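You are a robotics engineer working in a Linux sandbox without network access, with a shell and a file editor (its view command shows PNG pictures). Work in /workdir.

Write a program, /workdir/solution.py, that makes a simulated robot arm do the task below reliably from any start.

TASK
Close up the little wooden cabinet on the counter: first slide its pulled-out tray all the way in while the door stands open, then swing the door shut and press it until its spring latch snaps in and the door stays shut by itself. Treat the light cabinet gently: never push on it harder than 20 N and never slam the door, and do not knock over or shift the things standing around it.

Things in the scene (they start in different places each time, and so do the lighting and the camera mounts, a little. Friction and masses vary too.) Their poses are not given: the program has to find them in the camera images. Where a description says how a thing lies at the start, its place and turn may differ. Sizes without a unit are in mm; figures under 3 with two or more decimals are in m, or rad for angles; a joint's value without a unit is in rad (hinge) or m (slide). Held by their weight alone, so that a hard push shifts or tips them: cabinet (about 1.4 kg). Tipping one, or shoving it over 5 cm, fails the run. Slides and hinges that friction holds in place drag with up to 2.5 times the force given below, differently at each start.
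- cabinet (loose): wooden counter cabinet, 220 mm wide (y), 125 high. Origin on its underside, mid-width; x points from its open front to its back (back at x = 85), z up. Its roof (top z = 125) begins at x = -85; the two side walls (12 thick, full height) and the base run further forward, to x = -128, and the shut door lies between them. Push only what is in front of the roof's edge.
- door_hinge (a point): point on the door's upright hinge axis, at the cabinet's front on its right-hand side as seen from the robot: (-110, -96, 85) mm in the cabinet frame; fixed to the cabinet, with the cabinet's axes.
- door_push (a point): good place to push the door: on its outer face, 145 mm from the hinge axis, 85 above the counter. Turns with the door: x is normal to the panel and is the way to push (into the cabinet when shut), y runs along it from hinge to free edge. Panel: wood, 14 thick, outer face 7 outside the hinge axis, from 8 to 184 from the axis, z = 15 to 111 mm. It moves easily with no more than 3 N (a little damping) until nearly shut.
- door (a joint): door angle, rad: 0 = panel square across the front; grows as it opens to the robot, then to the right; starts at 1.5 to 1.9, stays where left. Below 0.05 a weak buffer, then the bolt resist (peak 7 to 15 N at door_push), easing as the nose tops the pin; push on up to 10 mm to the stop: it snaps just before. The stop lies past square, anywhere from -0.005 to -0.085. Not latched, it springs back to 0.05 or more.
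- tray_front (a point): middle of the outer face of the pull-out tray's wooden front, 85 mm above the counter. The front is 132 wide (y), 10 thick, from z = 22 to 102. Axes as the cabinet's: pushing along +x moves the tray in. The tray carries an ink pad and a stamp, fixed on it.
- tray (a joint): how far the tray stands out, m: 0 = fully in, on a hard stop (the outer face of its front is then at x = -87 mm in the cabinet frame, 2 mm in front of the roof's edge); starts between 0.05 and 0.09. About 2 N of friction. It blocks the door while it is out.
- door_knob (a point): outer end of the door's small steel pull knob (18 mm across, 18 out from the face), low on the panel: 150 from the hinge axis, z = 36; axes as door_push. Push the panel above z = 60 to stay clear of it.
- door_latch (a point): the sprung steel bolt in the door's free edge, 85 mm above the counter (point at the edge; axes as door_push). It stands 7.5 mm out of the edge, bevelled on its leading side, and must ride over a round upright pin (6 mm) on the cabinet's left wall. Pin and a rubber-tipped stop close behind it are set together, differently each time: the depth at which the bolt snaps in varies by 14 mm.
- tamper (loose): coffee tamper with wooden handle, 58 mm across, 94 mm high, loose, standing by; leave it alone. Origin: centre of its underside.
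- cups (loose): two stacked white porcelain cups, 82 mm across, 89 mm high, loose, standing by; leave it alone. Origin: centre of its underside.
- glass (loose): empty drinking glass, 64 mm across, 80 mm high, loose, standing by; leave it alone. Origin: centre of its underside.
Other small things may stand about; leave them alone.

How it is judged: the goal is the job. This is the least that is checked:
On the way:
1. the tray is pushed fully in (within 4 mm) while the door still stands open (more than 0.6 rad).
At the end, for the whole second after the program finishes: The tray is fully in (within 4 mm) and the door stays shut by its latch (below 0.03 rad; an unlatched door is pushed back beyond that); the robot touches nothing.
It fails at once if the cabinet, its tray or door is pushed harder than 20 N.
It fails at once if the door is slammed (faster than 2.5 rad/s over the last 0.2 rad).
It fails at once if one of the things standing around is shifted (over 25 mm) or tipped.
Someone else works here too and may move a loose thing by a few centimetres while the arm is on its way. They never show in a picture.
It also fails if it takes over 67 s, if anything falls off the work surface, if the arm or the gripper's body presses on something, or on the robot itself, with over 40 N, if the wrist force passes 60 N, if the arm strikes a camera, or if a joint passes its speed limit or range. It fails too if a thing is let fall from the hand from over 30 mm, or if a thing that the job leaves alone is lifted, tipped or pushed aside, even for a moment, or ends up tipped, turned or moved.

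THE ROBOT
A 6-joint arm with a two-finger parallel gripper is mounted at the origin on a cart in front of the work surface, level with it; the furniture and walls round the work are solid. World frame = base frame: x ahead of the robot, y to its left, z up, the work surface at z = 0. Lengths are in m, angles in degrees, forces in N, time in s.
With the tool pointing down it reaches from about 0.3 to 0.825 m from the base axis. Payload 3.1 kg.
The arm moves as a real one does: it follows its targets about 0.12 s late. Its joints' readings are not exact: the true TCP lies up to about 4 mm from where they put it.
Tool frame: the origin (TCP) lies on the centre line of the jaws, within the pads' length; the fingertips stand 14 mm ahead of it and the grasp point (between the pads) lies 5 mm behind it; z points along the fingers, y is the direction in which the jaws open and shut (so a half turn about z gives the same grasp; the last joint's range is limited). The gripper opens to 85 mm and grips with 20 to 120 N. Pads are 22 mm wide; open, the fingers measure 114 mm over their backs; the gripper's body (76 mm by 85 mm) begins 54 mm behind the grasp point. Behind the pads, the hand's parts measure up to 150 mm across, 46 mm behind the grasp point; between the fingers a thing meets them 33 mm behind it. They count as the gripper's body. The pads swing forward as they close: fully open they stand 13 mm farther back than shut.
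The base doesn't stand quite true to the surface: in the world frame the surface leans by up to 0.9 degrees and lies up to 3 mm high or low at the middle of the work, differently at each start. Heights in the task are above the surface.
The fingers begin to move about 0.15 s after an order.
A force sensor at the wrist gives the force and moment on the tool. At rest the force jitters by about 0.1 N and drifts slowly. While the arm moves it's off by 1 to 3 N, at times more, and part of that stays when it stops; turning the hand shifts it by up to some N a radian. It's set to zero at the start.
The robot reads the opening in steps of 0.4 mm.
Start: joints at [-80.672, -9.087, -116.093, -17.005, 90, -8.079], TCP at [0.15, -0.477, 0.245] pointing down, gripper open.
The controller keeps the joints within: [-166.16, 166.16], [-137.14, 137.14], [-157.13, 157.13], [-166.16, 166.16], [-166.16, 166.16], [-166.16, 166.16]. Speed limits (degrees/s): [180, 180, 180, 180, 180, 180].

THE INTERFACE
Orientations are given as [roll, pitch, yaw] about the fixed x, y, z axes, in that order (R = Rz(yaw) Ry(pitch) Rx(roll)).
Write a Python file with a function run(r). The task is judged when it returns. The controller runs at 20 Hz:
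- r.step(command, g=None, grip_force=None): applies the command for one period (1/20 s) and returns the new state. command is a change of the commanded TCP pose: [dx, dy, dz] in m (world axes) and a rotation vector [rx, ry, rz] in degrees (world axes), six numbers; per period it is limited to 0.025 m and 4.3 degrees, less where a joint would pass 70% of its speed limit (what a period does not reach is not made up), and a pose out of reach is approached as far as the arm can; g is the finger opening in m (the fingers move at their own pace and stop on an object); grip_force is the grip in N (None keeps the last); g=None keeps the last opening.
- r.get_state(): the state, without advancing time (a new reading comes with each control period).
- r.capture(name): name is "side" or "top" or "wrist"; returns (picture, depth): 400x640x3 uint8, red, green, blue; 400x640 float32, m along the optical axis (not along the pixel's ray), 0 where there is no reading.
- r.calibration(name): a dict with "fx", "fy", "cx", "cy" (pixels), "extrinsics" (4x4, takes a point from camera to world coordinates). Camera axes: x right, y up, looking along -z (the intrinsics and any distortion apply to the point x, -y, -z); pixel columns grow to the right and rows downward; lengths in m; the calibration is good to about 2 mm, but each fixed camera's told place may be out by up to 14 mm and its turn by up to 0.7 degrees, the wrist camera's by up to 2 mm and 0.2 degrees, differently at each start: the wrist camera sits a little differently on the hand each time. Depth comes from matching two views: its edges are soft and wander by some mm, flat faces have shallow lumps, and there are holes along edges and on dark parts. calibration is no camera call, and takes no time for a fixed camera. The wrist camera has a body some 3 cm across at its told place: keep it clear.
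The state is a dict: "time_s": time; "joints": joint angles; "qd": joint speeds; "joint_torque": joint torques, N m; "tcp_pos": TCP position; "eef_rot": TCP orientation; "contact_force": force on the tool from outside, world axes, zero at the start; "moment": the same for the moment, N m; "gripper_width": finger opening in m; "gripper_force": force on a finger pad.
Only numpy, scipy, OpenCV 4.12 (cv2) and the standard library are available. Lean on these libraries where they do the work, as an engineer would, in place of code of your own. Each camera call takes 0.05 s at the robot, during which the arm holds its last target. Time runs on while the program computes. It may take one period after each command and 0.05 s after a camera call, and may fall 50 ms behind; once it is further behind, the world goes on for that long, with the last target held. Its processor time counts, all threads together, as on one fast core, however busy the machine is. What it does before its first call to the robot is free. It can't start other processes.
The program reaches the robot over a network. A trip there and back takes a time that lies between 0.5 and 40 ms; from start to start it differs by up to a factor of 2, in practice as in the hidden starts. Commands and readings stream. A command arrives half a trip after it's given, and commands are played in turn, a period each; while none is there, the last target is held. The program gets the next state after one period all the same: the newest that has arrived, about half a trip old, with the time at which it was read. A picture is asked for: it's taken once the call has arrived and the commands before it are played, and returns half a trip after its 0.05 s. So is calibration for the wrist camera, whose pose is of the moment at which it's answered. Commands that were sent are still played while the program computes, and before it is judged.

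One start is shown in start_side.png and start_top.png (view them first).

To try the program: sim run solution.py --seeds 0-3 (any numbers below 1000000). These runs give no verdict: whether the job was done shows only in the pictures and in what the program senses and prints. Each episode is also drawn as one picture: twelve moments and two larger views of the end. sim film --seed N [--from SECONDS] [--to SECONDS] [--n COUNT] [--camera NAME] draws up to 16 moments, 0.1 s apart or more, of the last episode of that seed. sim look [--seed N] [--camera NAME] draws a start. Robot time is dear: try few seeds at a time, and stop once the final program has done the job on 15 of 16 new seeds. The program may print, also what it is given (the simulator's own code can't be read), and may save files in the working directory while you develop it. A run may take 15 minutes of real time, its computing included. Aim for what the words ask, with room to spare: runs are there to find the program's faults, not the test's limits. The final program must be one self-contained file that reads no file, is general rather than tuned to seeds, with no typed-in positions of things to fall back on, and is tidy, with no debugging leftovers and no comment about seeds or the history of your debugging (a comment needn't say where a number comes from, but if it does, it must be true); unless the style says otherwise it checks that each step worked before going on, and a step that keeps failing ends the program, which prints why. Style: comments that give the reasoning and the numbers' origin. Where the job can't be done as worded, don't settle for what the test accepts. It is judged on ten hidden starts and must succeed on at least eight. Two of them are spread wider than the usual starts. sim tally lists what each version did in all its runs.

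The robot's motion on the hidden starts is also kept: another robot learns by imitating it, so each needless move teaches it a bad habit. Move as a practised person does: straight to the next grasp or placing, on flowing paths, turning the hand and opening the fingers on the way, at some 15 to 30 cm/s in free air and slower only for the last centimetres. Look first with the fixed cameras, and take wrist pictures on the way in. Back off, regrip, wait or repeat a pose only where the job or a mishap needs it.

View /workdir/start_side.png

View /workdir/start_top.png

```bash
cd /workdir; ls -la; sim --help; sim run --help; sim look --help; sim film --help; nproc; python3 -c "import matplotlib; print(matplotlib.__version__)"
```

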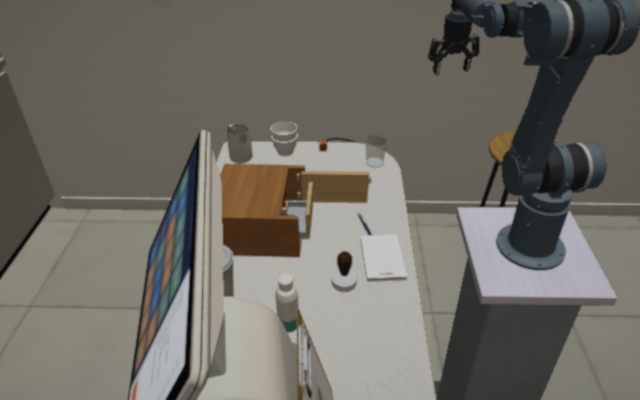

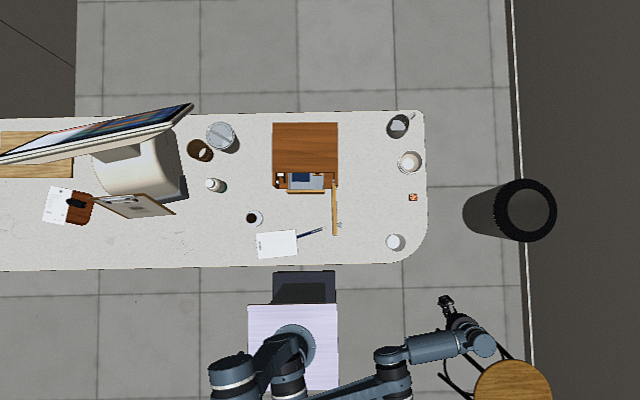

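```text
total 664
drwxr-xr-x  3 agent agent   4096 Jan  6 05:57 .
drwxr-xr-x 23 root  root    4096 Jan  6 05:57 ..
drwxr-xr-x  2 agent agent   4096 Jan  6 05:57 pics
-rw-r--r--  1 agent agent 255034 Jan  1  1970 start_side.png
-rw-r--r--  1 agent agent 405805 Jan  1  1970 start_top.png
usage: sim [-h] {run,look,film,tally} ...

positional arguments:
  {run,look,film,tally}

options:
  -h, --help            show this help message and exit
usage: sim run [-h] [--seeds SEEDS] [--film] program

positional arguments:
  program

options:
  -h, --help     show this help message and exit
  --seeds SEEDS
  --film
usage: sim look [-h] [--seed SEED] [--camera CAMERA]

options:
  -h, --help       show this help message and exit
  --seed SEED
  --camera CAMERA
usage: sim film [-h] [--seed SEED] [--from START] [--to STOP] [--n N]
                [--camera CAMERA]

options:
  -h, --help       show this help message and exit
  --seed SEED
  --from START
  --to STOP
  --n N
  --camera CAMERA
4
Traceback (most recent call last):
  File "<string>", line 1, in <module>
    import matplotlib; print(matplotlib.__version__)
    ^^^^^^^^^^^^^^^^^
ModuleNotFoundError: No module named 'matplotlib'
```

```bash
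cd /workdir; mkdir -p data; cat > cap.py <<'E'
import numpy as np, pickle, time, os
def run(r):
    d={}
    for n in ("top","side","wrist"):
        d[n]=(r.capture(n), r.calibration(n))
    d['s']=r.get_state()
    k=len(os.listdir('data'))
    pickle.dump(d,open('data/c%d_%d.pkl'%(k,os.getpid()),'wb'))
    np.set_printoptions(precision=4,suppress=True)
    print(k,d['s'])
    for n in ("top","side","wrist"): print(n,d[n][1])
E
sim run cap.py --seeds 0-5; ls data pics
```

```text
seed 0: ran (1.54 s)
  peaks (forces smoothed over 0.04 s; joint_speed as a share of its limit): {'wrist_N': 0.06, 'joint_speed': 0.0}
  printed:
    2 {'time_s': 0.2333, 'joints': array([ -80.6075,   -9.0862, -116.4769,  -16.576 ,   90.0655,   -8.0791]), 'qd': array([ 0.0267,  0.1204, -0.0341,  0.1587, -0.0993,  0.0695]), 'joint_torque': array([ -0.043 , -23.3076,  18.2456,  -4.4222,   0.0209,   0.0016]), 'tcp_pos': array([ 0.1498, -0.4731,  0.2401]), 'eef_rot': array([-179.8206,    0.7974,  -72.5276]), 'contact_force': array([-0.1212, -0.0585, -0.0366]), 'moment': array([-0.0044,  0.0088, -0.0035]), 'gripper_force': 0.0, 'gripper_width': 0.085456}
    top {'fx': 390.9517342322845, 'fy': 390.9517342322845, 'cx': 323.8875532754115, 'cy': 198.60875138736407, 'extrinsics': array([[-0.003 ,  0.9979, -0.0653,  0.4489],
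           [-1.    , -0.0035, -0.0072, -0.0994],
           [-0.0074,  0.0652,  0.9978,  1.3967],
           [ 0.    ,  0.    ,  0.    ,  1.    ]])}
    side {'fx': 524.7400954346245, 'fy': 524.7400954346245, 'cx': 326.147503749813, 'cy': 198.2498439262497, 'extrinsics': array([[-0.9982,  0.031 , -0.0504,  0.4435],
           [-0.059 , -0.5954,  0.8013,  0.9471],
           [-0.0052,  0.8028,  0.5962,  0.8659],
           [ 0.    ,  0.    ,  0.    ,  1.    ]])}
    wrist {'fx': 404.4326088316847, 'fy': 404.4326088316847, 'cx': 316.8108762366302, 'cy': 197.77198289643007, 'extrinsics': array([[-0.9537,  0.2898,  0.0804,  0.1475],
           [-0.3008, -0.916 , -0.2654, -0.5455],
           [-0.0032, -0.2773,  0.9608,  0.3667],
           [ 0.    ,  0.    ,  0.    ,  1.    ]])}
seed 1: ran (1.52 s)
  peaks (forces smoothed over 0.04 s; joint_speed as a share of its limit): {'wrist_N': 0.03, 'joint_speed': 0.0}
  printed:
    3 {'time_s': 0.2083, 'joints': array([ -80.9003,   -9.0863, -116.4767,  -16.5772,   90.0048,   -8.0777]), 'qd': array([-0.0145, -0.056 ,  0.0322,  0.0348,  0.0533, -0.0917]), 'joint_torque': array([  0.1964, -23.4559,  18.2288,  -4.4198,   0.0336,   0.004 ]), 'tcp_pos': array([ 0.1471, -0.4739,  0.2401]), 'eef_rot': array([-179.8809,    0.8045,  -72.8217]), 'contact_force': array([ 0.014 ,  0.0169, -0.0146]), 'moment': array([0.0052, 0.0023, 0.0011]), 'gripper_force': 0.0, 'gripper_width': 0.085456}
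    top {'fx': 390.9517342322845, 'fy': 390.9517342322845, 'cx': 323.8875532754115, 'cy': 198.60875138736407, 'extrinsics': array([[-0.019 ,  0.9994, -0.0293,  0.4556],
           [-0.9998, -0.0189,  0.0021, -0.0942],
           [ 0.0016,  0.0293,  0.9996,  1.3838],
           [ 0.    ,  0.    ,  0.    ,  1.    ]])}
    side {'fx': 524.7400954346245, 'fy': 524.7400954346245, 'cx': 326.147503749813, 'cy': 198.2498439262497, 'extrinsics': array([[-0.9992,  0.0309, -0.026 ,  0.472 ],
           [-0.0394, -0.5969,  0.8014,  0.9592],
           [ 0.0092,  0.8017,  0.5976,  0.8782],
           [ 0.    ,  0.    ,  0.    ,  1.    ]])}
    wrist {'fx': 404.4326088316847, 'fy': 404.4326088316847, 'cx': 316.8108762366302, 'cy': 197.77198289643007, 'extrinsics': array([[-0.9552,  0.2849,  0.0801,  0.1446],
           [-0.2959, -0.9176, -0.2656, -0.5463],
           [-0.0022, -0.2774,  0.9607,  0.3667],
           [ 0.    ,  0.    ,  0.    ,  1.    ]])}
seed 2: ran (1.51 s)
  peaks (forces smoothed over 0.04 s; joint_speed as a share of its limit): {'wrist_N': 0.02, 'joint_speed': 0.0}
  printed:
    0 {'time_s': 0.2, 'joints': array([ -80.5415,   -9.0865, -116.0986,  -16.5626,   90.0781,   -8.0787]), 'qd': array([-0.1089, -0.0846, -0.0717, -0.1614,  0.0531, -0.1217]), 'joint_torque': array([ -0.1009, -23.2951,  27.7223,  -4.5764,   0.0063,   0.0044]), 'tcp_pos': array([ 0.1507, -0.475 ,  0.2436]), 'eef_rot': array([-179.8595,    0.4341,  -72.4626]), 'contact_force': array([-0.0979, -0.056 , -0.1122]), 'moment': array([-0.0011, -0.0032,  0.0029]), 'gripper_force': 0.0, 'gripper_width': 0.085456}
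    top {'fx': 390.9517342322845, 'fy': 390.9517342322845, 'cx': 323.8875532754115, 'cy': 198.60875138736407, 'extrinsics': array([[-0.0306,  0.9971, -0.0696,  0.4279],
           [-0.9994, -0.0318, -0.0152, -0.1215],
           [-0.0174,  0.0691,  0.9975,  1.4199],
           [ 0.    ,  0.    ,  0.    ,  1.    ]])}
    side {'fx': 524.7400954346245, 'fy': 524.7400954346245, 'cx': 326.147503749813, 'cy': 198.2498439262497, 'extrinsics': array([[-0.9981,  0.0115, -0.0602,  0.4661],
           [-0.0546, -0.6128,  0.7884,  0.9492],
           [-0.0279,  0.7902,  0.6123,  0.8854],
           [ 0.    ,  0.    ,  0.    ,  1.    ]])}
    wrist {'fx': 404.4326088316847, 'fy': 404.4326088316847, 'cx': 316.8108762366302, 'cy': 197.77198289643007, 'extrinsics': array([[-0.9534,  0.2912,  0.0795,  0.1483],
           [-0.3018, -0.9174, -0.2592, -0.5466],
           [-0.0026, -0.2711,  0.9625,  0.3707],
           [ 0.    ,  0.    ,  0.    ,  1.    ]])}
seed 3: ran (1.52 s)
  peaks (forces smoothed over 0.04 s; joint_speed as a share of its limit): {'wrist_N': 0.14, 'joint_speed': 0.0}
  printed:
    1 {'time_s': 0.2167, 'joints': array([ -80.4083,   -9.0869, -116.4778,  -16.5831,   90.2037,   -8.0784]), 'qd': array([-0.2904,  0.0332,  0.1997, -0.0541, -0.0519, -0.2291]), 'joint_torque': array([ -0.2366, -23.4434,  18.2565,  -4.4283,  -0.0005,  -0.0032]), 'tcp_pos': array([ 0.1519, -0.4725,  0.2401]), 'eef_rot': array([-179.6848,    0.7712,  -72.3293]), 'contact_force': array([-0.1562,  0.0413,  0.0403]), 'moment': array([-0.0108,  0.002 , -0.0037]), 'gripper_force': 0.0, 'gripper_width': 0.085456}
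    top {'fx': 390.9517342322845, 'fy': 390.9517342322845, 'cx': 323.8875532754115, 'cy': 198.60875138736407, 'extrinsics': array([[-0.0122,  0.9979, -0.0641,  0.425 ],
           [-0.9999, -0.0124, -0.0023, -0.1128],
           [-0.0031,  0.0641,  0.9979,  1.4104],
           [ 0.    ,  0.    ,  0.    ,  1.    ]])}
    side {'fx': 524.7400954346245, 'fy': 524.7400954346245, 'cx': 326.147503749813, 'cy': 198.2498439262497, 'extrinsics': array([[-0.9957,  0.0601, -0.0709,  0.4298],
           [-0.0928, -0.5997,  0.7948,  0.9557],
           [ 0.0052,  0.7979,  0.6027,  0.8741],
           [ 0.    ,  0.    ,  0.    ,  1.    ]])}
    wrist {'fx': 404.4326088316847, 'fy': 404.4326088316847, 'cx': 316.8108762366302, 'cy': 197.77198289643007, 'extrinsics': array([[-0.9526,  0.2936,  0.0791,  0.1496],
           [-0.304 , -0.915 , -0.2653, -0.545 ],
           [-0.0056, -0.2768,  0.9609,  0.3667],
           [ 0.    ,  0.    ,  0.    ,  1.    ]])}
seed 4: ran (1.51 s)
  peaks (forces smoothed over 0.04 s; joint_speed as a share of its limit): {'wrist_N': 0.02, 'joint_speed': 0.0}
  printed:
    4 {'time_s': 0.2, 'joints': array([ -80.7978,   -9.0866, -116.0973,  -16.5629,   90.0197,   -8.0776]), 'qd': array([ 0.0543, -0.1793,  0.1259,  0.116 , -0.1036, -0.0838]), 'joint_torque': array([  0.1445, -23.5711,  27.619 ,  -4.5876,   0.0272,   0.0077]), 'tcp_pos': array([ 0.1483, -0.4757,  0.2437]), 'eef_rot': array([-179.9175,    0.4405,  -72.7199]), 'contact_force': array([ 0.0352, -0.0547, -0.0226]), 'moment': array([-0.0018,  0.0037, -0.0052]), 'gripper_force': 0.0, 'gripper_width': 0.085456}
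    top {'fx': 390.9517342322845, 'fy': 390.9517342322845, 'cx': 323.8875532754115, 'cy': 198.60875138736407, 'extrinsics': array([[-0.0376,  0.9975, -0.0602,  0.4541],
           [-0.9993, -0.0371,  0.0093, -0.0937],
           [ 0.007 ,  0.0605,  0.9981,  1.3797],
           [ 0.    ,  0.    ,  0.    ,  1.    ]])}
    side {'fx': 524.7400954346245, 'fy': 524.7400954346245, 'cx': 326.147503749813, 'cy': 198.2498439262497, 'extrinsics': array([[-0.9948,  0.085 , -0.0564,  0.4585],
           [-0.0956, -0.5842,  0.806 ,  0.9593],
           [ 0.0356,  0.8071,  0.5893,  0.8807],
           [ 0.    ,  0.    ,  0.    ,  1.    ]])}
    wrist {'fx': 404.4326088316847, 'fy': 404.4326088316847, 'cx': 316.8108762366302, 'cy': 197.77198289643007, 'extrinsics': array([[-0.9547,  0.2869,  0.0793,  0.1458],
           [-0.2976, -0.9188, -0.2594, -0.5473],
           [-0.0015, -0.2713,  0.9625,  0.3707],
           [ 0.    ,  0.    ,  0.    ,  1.    ]])}
seed 5: ran (1.51 s)
  peaks (forces smoothed over 0.04 s; joint_speed as a share of its limit): {'wrist_N': 0.06, 'joint_speed': 0.0}
  printed:
    5 {'time_s': 0.2, 'joints': array([ -80.5703,   -9.0864, -116.4753,  -16.5765,   90.0595,   -8.0814]), 'qd': array([ 0.0189, -0.0737, -0.1005,  0.0927,  0.0114, -0.2003]), 'joint_torque': array([ -0.1011, -23.1897,  18.2627,  -4.4102,  -0.0122,   0.0034]), 'tcp_pos': array([ 0.15  , -0.473 ,  0.2401]), 'eef_rot': array([-179.8269,    0.7959,  -72.4881]), 'contact_force': array([-0.0148, -0.0958,  0.0975]), 'moment': array([0.0014, 0.004 , 0.0043]), 'gripper_force': 0.0, 'gripper_width': 0.085456}
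    top {'fx': 390.9517342322845, 'fy': 390.9517342322845, 'cx': 323.8875532754115, 'cy': 198.60875138736407, 'extrinsics': array([[-0.0257,  0.9967, -0.0768,  0.4182],
           [-0.9996, -0.0264, -0.0085, -0.1174],
           [-0.0105,  0.0766,  0.997 ,  1.409 ],
           [ 0.    ,  0.    ,  0.    ,  1.    ]])}
    side {'fx': 524.7400954346245, 'fy': 524.7400954346245, 'cx': 326.147503749813, 'cy': 198.2498439262497, 'extrinsics': array([[-0.9993,  0.0053, -0.036 ,  0.4689],
           [-0.0316, -0.6197,  0.7842,  0.9371],
           [-0.0182,  0.7848,  0.6195,  0.8805],
           [ 0.    ,  0.    ,  0.    ,  1.    ]])}
    wrist {'fx': 404.4326088316847, 'fy': 404.4326088316847, 'cx': 316.8108762366302, 'cy': 197.77198289643007, 'extrinsics': array([[-0.9535,  0.2904,  0.0807,  0.1478],
           [-0.3014, -0.9159, -0.2653, -0.5454],
           [-0.0031, -0.2773,  0.9608,  0.3667],
           [ 0.    ,  0.    ,  0.    ,  1.    ]])}
6 run
data:
c0_890.pkl
c1_895.pkl
c2_892.pkl
c3_894.pkl
c4_927.pkl
c5_930.pkl

pics:
```

```bash
cd /workdir; cat > v.py <<'E'
import numpy as np,pickle,glob,cv2
def cloud(dep,c):
    v,u=np.mgrid[:400,:640]
    P=np.stack([(u-c['cx'])/c['fx']*dep,-(v-c['cy'])/c['fy']*dep,-dep],-1)
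    E=c['extrinsics'];return P@E[:3,:3].T+E[:3,3]
rows=[];rows2=[]
for f in sorted(glob.glob('data/c*.pkl')):
    d=pickle.load(open(f,'rb'))
    (im,dep),c=d['top'];P=cloud(dep,c)
    h=cv2.applyColorMap(np.clip((P[...,2]+.02)/.18*255,0,255).astype('u1'),cv2.COLORMAP_TURBO);h[dep==0]=0
    s=np.s_[90:290,180:450]
    rows.append(cv2.resize(np.vstack([im[s][...,::-1],h[s]]),None,fx=2,fy=2,interpolation=cv2.INTER_NEAREST))
    (im,dep),c=d['side'];P=cloud(dep,c)
    h=cv2.applyColorMap(np.clip((P[...,2]+.02)/.18*255,0,255).astype('u1'),cv2.COLORMAP_TURBO);h[dep==0]=0
    s=np.s_[110:310,180:450]
    rows2.append(cv2.resize(np.vstack([im[s][...,::-1],h[s]]),None,fx=2,fy=2,interpolation=cv2.INTER_NEAREST))
cv2.imwrite('a.png',np.vstack([np.hstack(rows[:3]),np.hstack(rows[3:])]))
cv2.imwrite('b.png',np.vstack([np.hstack(rows2[:3]),np.hstack(rows2[3:])]))
cv2.imwrite('c.png',d['wrist'][0][0][...,::-1])
E
python3 v.py
```

View /workdir/a.png

View /workdir/b.png

View /workdir/c.png

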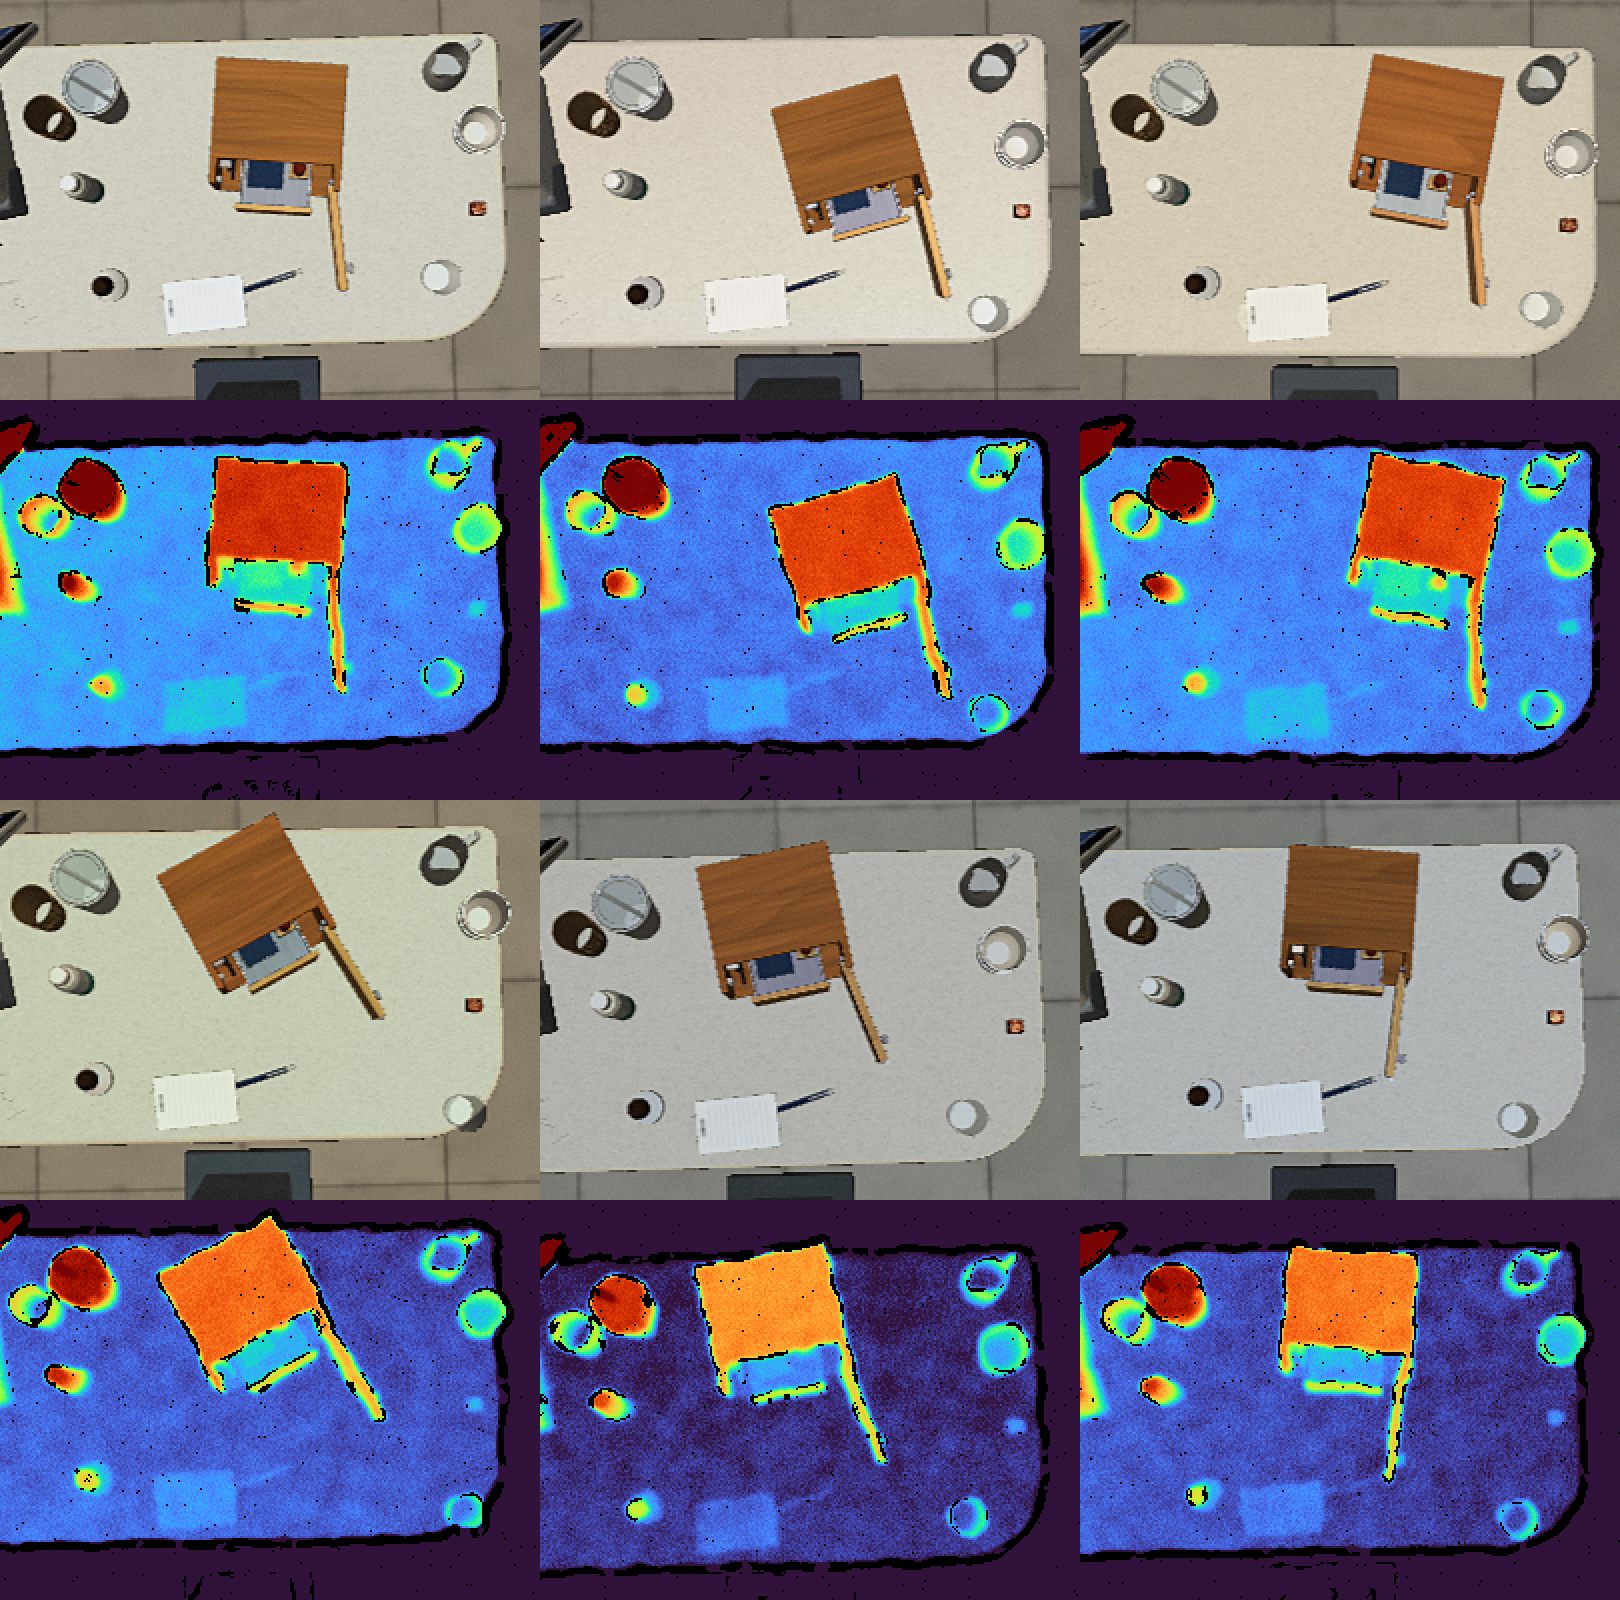

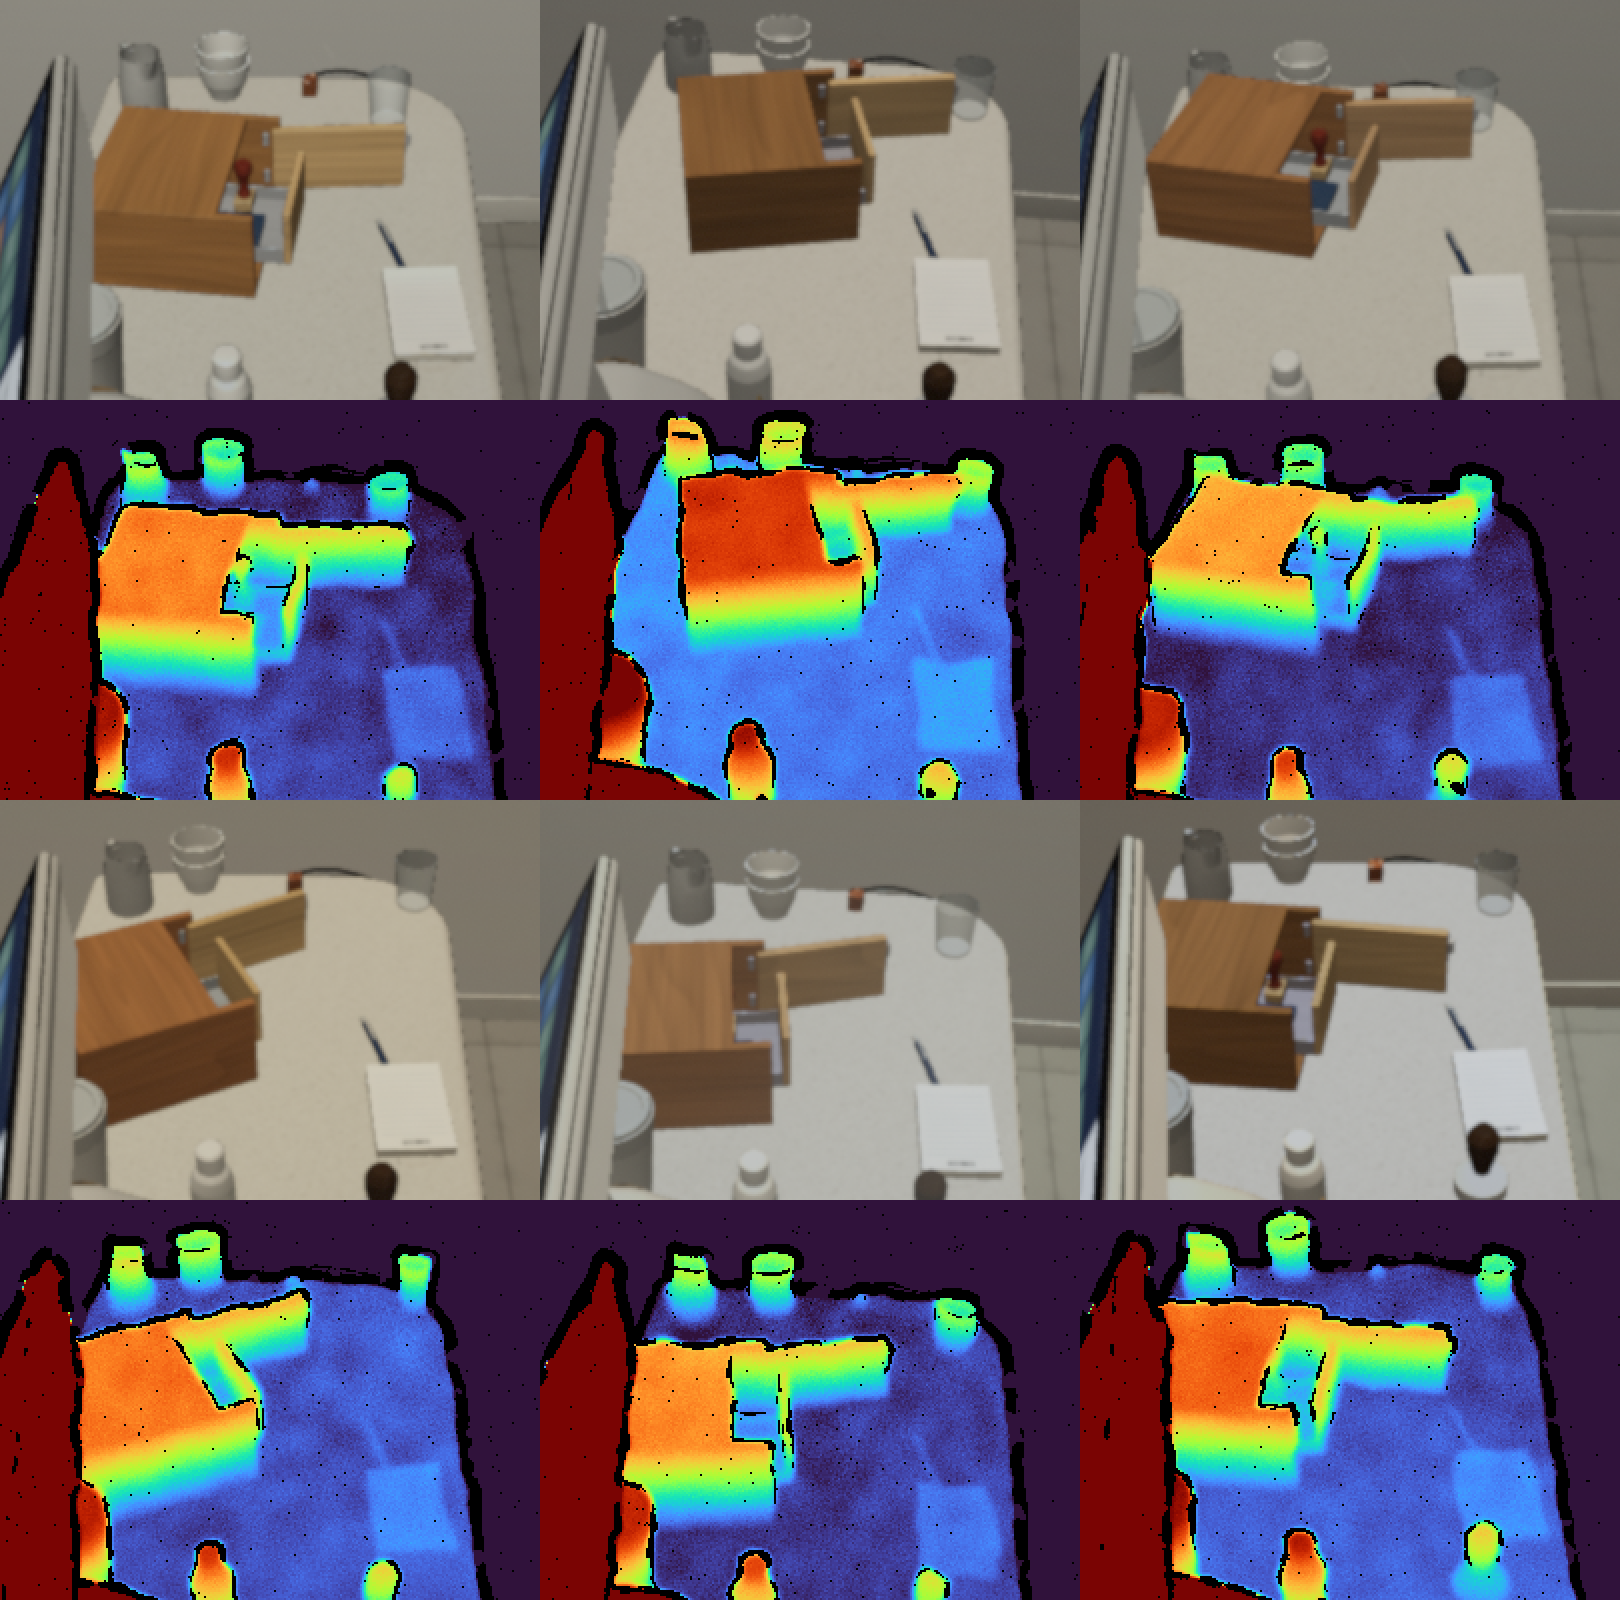

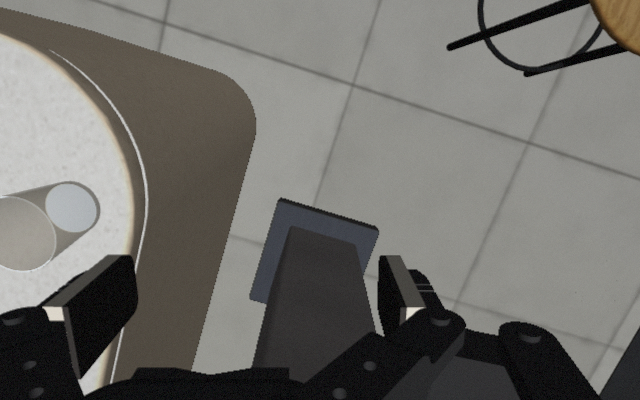

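```bash
cd /workdir; cat > per0.py <<'E'
import numpy as np, cv2
def cloud(dep,c,E=None,s=1):
    v,u=np.mgrid[:400:s,:640:s]; d=dep[::s,::s]
    P=np.stack([(u-c['cx'])/c['fx']*d,-(v-c['cy'])/c['fy']*d,-d],-1)[d>0]
    E=c['extrinsics'] if E is None else E
    return P@E[:3,:3].T+E[:3,3]
def coarse(dep,c):
    P=cloud(dep,c)
    P=P[(P[:,0]>.2)&(P[:,0]<.95)&(abs(P[:,1])<.6)&(P[:,2]>-.06)&(P[:,2]<.3)]
    A=np.c_[P[:,:2],np.ones(len(P))]
    w=np.array([0,0,np.median(P[P[:,2]<.05,2])])
    for tol in(.02,.01,.005,.004):
        m=abs(P[:,2]-A@w)<tol; w=np.linalg.lstsq(A[m],P[m,2],rcond=None)[0]
    P[:,2]-=A@w
    g=np.zeros((190,300),'u1'); R=P[abs(P[:,2]-.125)<.01]
    g[((R[:,0]-.2)/.004).astype(int),((R[:,1]+.6)/.004).astype(int)]=1
    g=cv2.morphologyEx(g,cv2.MORPH_CLOSE,np.ones((3,3)))
    g=cv2.morphologyEx(g,cv2.MORPH_OPEN,cv2.getStructuringElement(cv2.MORPH_ELLIPSE,(11,11)))
    cs=cv2.findContours(g,cv2.RETR_EXTERNAL,cv2.CHAIN_APPROX_NONE)[0]
    (u,v),(a,b),ang=cv2.minAreaRect(max(cs,key=cv2.contourArea))
    ang=np.radians(ang+(0 if a<b else 90))
    d=np.array([np.sin(ang),np.cos(ang)]); d*=np.sign(d[0])
    o=np.array([.2+(v+.5)*.004,-.6+(u+.5)*.004]); yaw=np.arctan2(d[1],d[0])
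    Q=np.c_[(P[:,:2]-o)@d,(P[:,:2]-o)@[-d[1],d[0]],P[:,2]]
    t=Q[(abs(Q[:,1])<.05)&(Q[:,2]>.07)&(Q[:,0]<-.12)&(Q[:,0]>-.21)]
    tray=-np.median(t[:,0])-.082
    h=Q[:,:2]-[-.11,-.096]; rr=np.hypot(*h.T); an=np.arctan2(-h[:,0],h[:,1])
    door=np.median(an[(rr>.09)&(rr<.18)&(an>1.2)&(an<2.2)&(Q[:,2]>.095)])
    return o,yaw,tray,door,(a*4,b*4),w
if __name__=='__main__':
    import glob,pickle
    for f in sorted(glob.glob('data/c*.pkl')):
        (im,dep),c=pickle.load(open(f,'rb'))['top']
        o,yaw,tray,door,ab,w=coarse(dep,c); print(f,o.round(3),np.degrees(yaw).round(1),round(tray,3),round(door,2),np.round(ab),w.round(4))
E
python3 per0.py
cat > ex1.py <<'E'
import numpy as np, pickle, time, sys, os
sys.path.insert(0,'/workdir')
from per0 import *
from scipy.spatial.transform import Rotation as Ro
def run(r):
    L=[];I=[]
    s=r.get_state()
    cmd=[s['tcp_pos'].copy(),Ro.from_euler('xyz',s['eef_rot'],degrees=True)]
    def step(p,R):
        s=r.step(np.r_[p-cmd[0],(R*cmd[1].inv()).as_rotvec(degrees=True)],g=0.)
        cmd[:]=p,R; L.append((p,R.as_quat(),s)); return s
    def cap(n):
        s0=r.get_state(); im=r.capture(n); s1=r.get_state(); c=r.calibration(n); s2=r.get_state(); I.append((n,im,c,s0,s1,s2,len(L)))
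        return im,c
    def move(p,R,T,caps=()):
        p0,R0=cmd; rv=(R*R0.inv()).as_rotvec(); n=int(T*20)
        for i in range(1,n+1):
            u=.5-.5*np.cos(np.pi*i/n); step(p0+u*(p-p0),Ro.from_rotvec(u*rv)*R0)
            if i in caps: cap('wrist')
    def hold(n):
        for i in range(n): step(*cmd)
    cap('wrist')
    (im,dep),c=cap('top'); o,yaw,tray,door,_,_=coarse(dep,c)
    Z=Ro.from_euler('z',yaw); W=lambda x,y,z: Z.apply([x,y,z])+[*o,0]
    ori=lambda y,t: Ro.from_euler('xyz',[180,-t,np.degrees(yaw)+y],degrees=True)
    move(W(-.087-tray-.05,0.01,.25),ori(0,25),2.8,caps=(40,46,52)); hold(10); cap('wrist'); cap('top'); cap('side')
    move(W(-.087-tray-.05,0.01,.17),ori(0,25),.8); hold(8); cap('wrist')
    move(W(-.087-tray-.05,0.01,.095),ori(0,25),.8); hold(8); cap('wrist')
    f0=L[-1][2]['contact_force']; d=Z.apply([1,0,0])
    for i in range(200):
        x=Z.inv().apply(cmd[0]-[*o,0])[0]
        s=step(cmd[0]+d*(.002 if x<-.125 else .0005),cmd[1])
        if -(s['contact_force']-f0)@d>8 or x>-.08: break
    hold(8); cap('wrist')
    move(cmd[0]-d*.03,cmd[1],.8); hold(5); cap('wrist')
    move(cmd[0]-d*.02+[0,0,.08],cmd[1],.8); hold(5); cap('wrist')
    pickle.dump((L,I,o,yaw),open('data/e1_%d.pkl'%os.getpid(),'wb'))
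E
sim run ex1.py --seeds 2; ls data pics
```

```text
data/c0_890.pkl [ 0.698 -0.09 ] -5.2 0.078 1.71 [212. 163.] [0.0073 0.0156 0.0105]
data/c1_895.pkl [ 0.633 -0.142] 15.1 0.062 1.52 [165. 217.] [ 0.0103 -0.0047 -0.    ]
data/c2_892.pkl [ 0.702 -0.191] -10.6 0.089 1.77 [211. 169.] [-0.0032  0.0096  0.0116]
data/c3_894.pkl [ 0.705 -0.022] 28.9 0.069 1.55 [165. 212.] [-0.0137  0.0079  0.0055]
data/c4_927.pkl [ 0.724 -0.017] 9.0 0.066 1.76 [164. 217.] [-0.0125  0.0007 -0.0065]
data/c5_930.pkl [ 0.72  -0.079] -4.6 0.065 1.5 [217. 164.] [-0.001   0.0132 -0.0058]
seed 2: ran (14.07 s)
  peaks (forces smoothed over 0.04 s; joint_speed as a share of its limit): {'wrist_N': 10.03, 'joint_speed': 0.23}
seed 2 drawn, picture: /workdir/pics/film_7_2.png
1 run
data:
c0_890.pkl
c1_895.pkl
c2_892.pkl
c3_894.pkl
c4_927.pkl
c5_930.pkl
e1_1000.pkl

pics:
film_7_2.png
```

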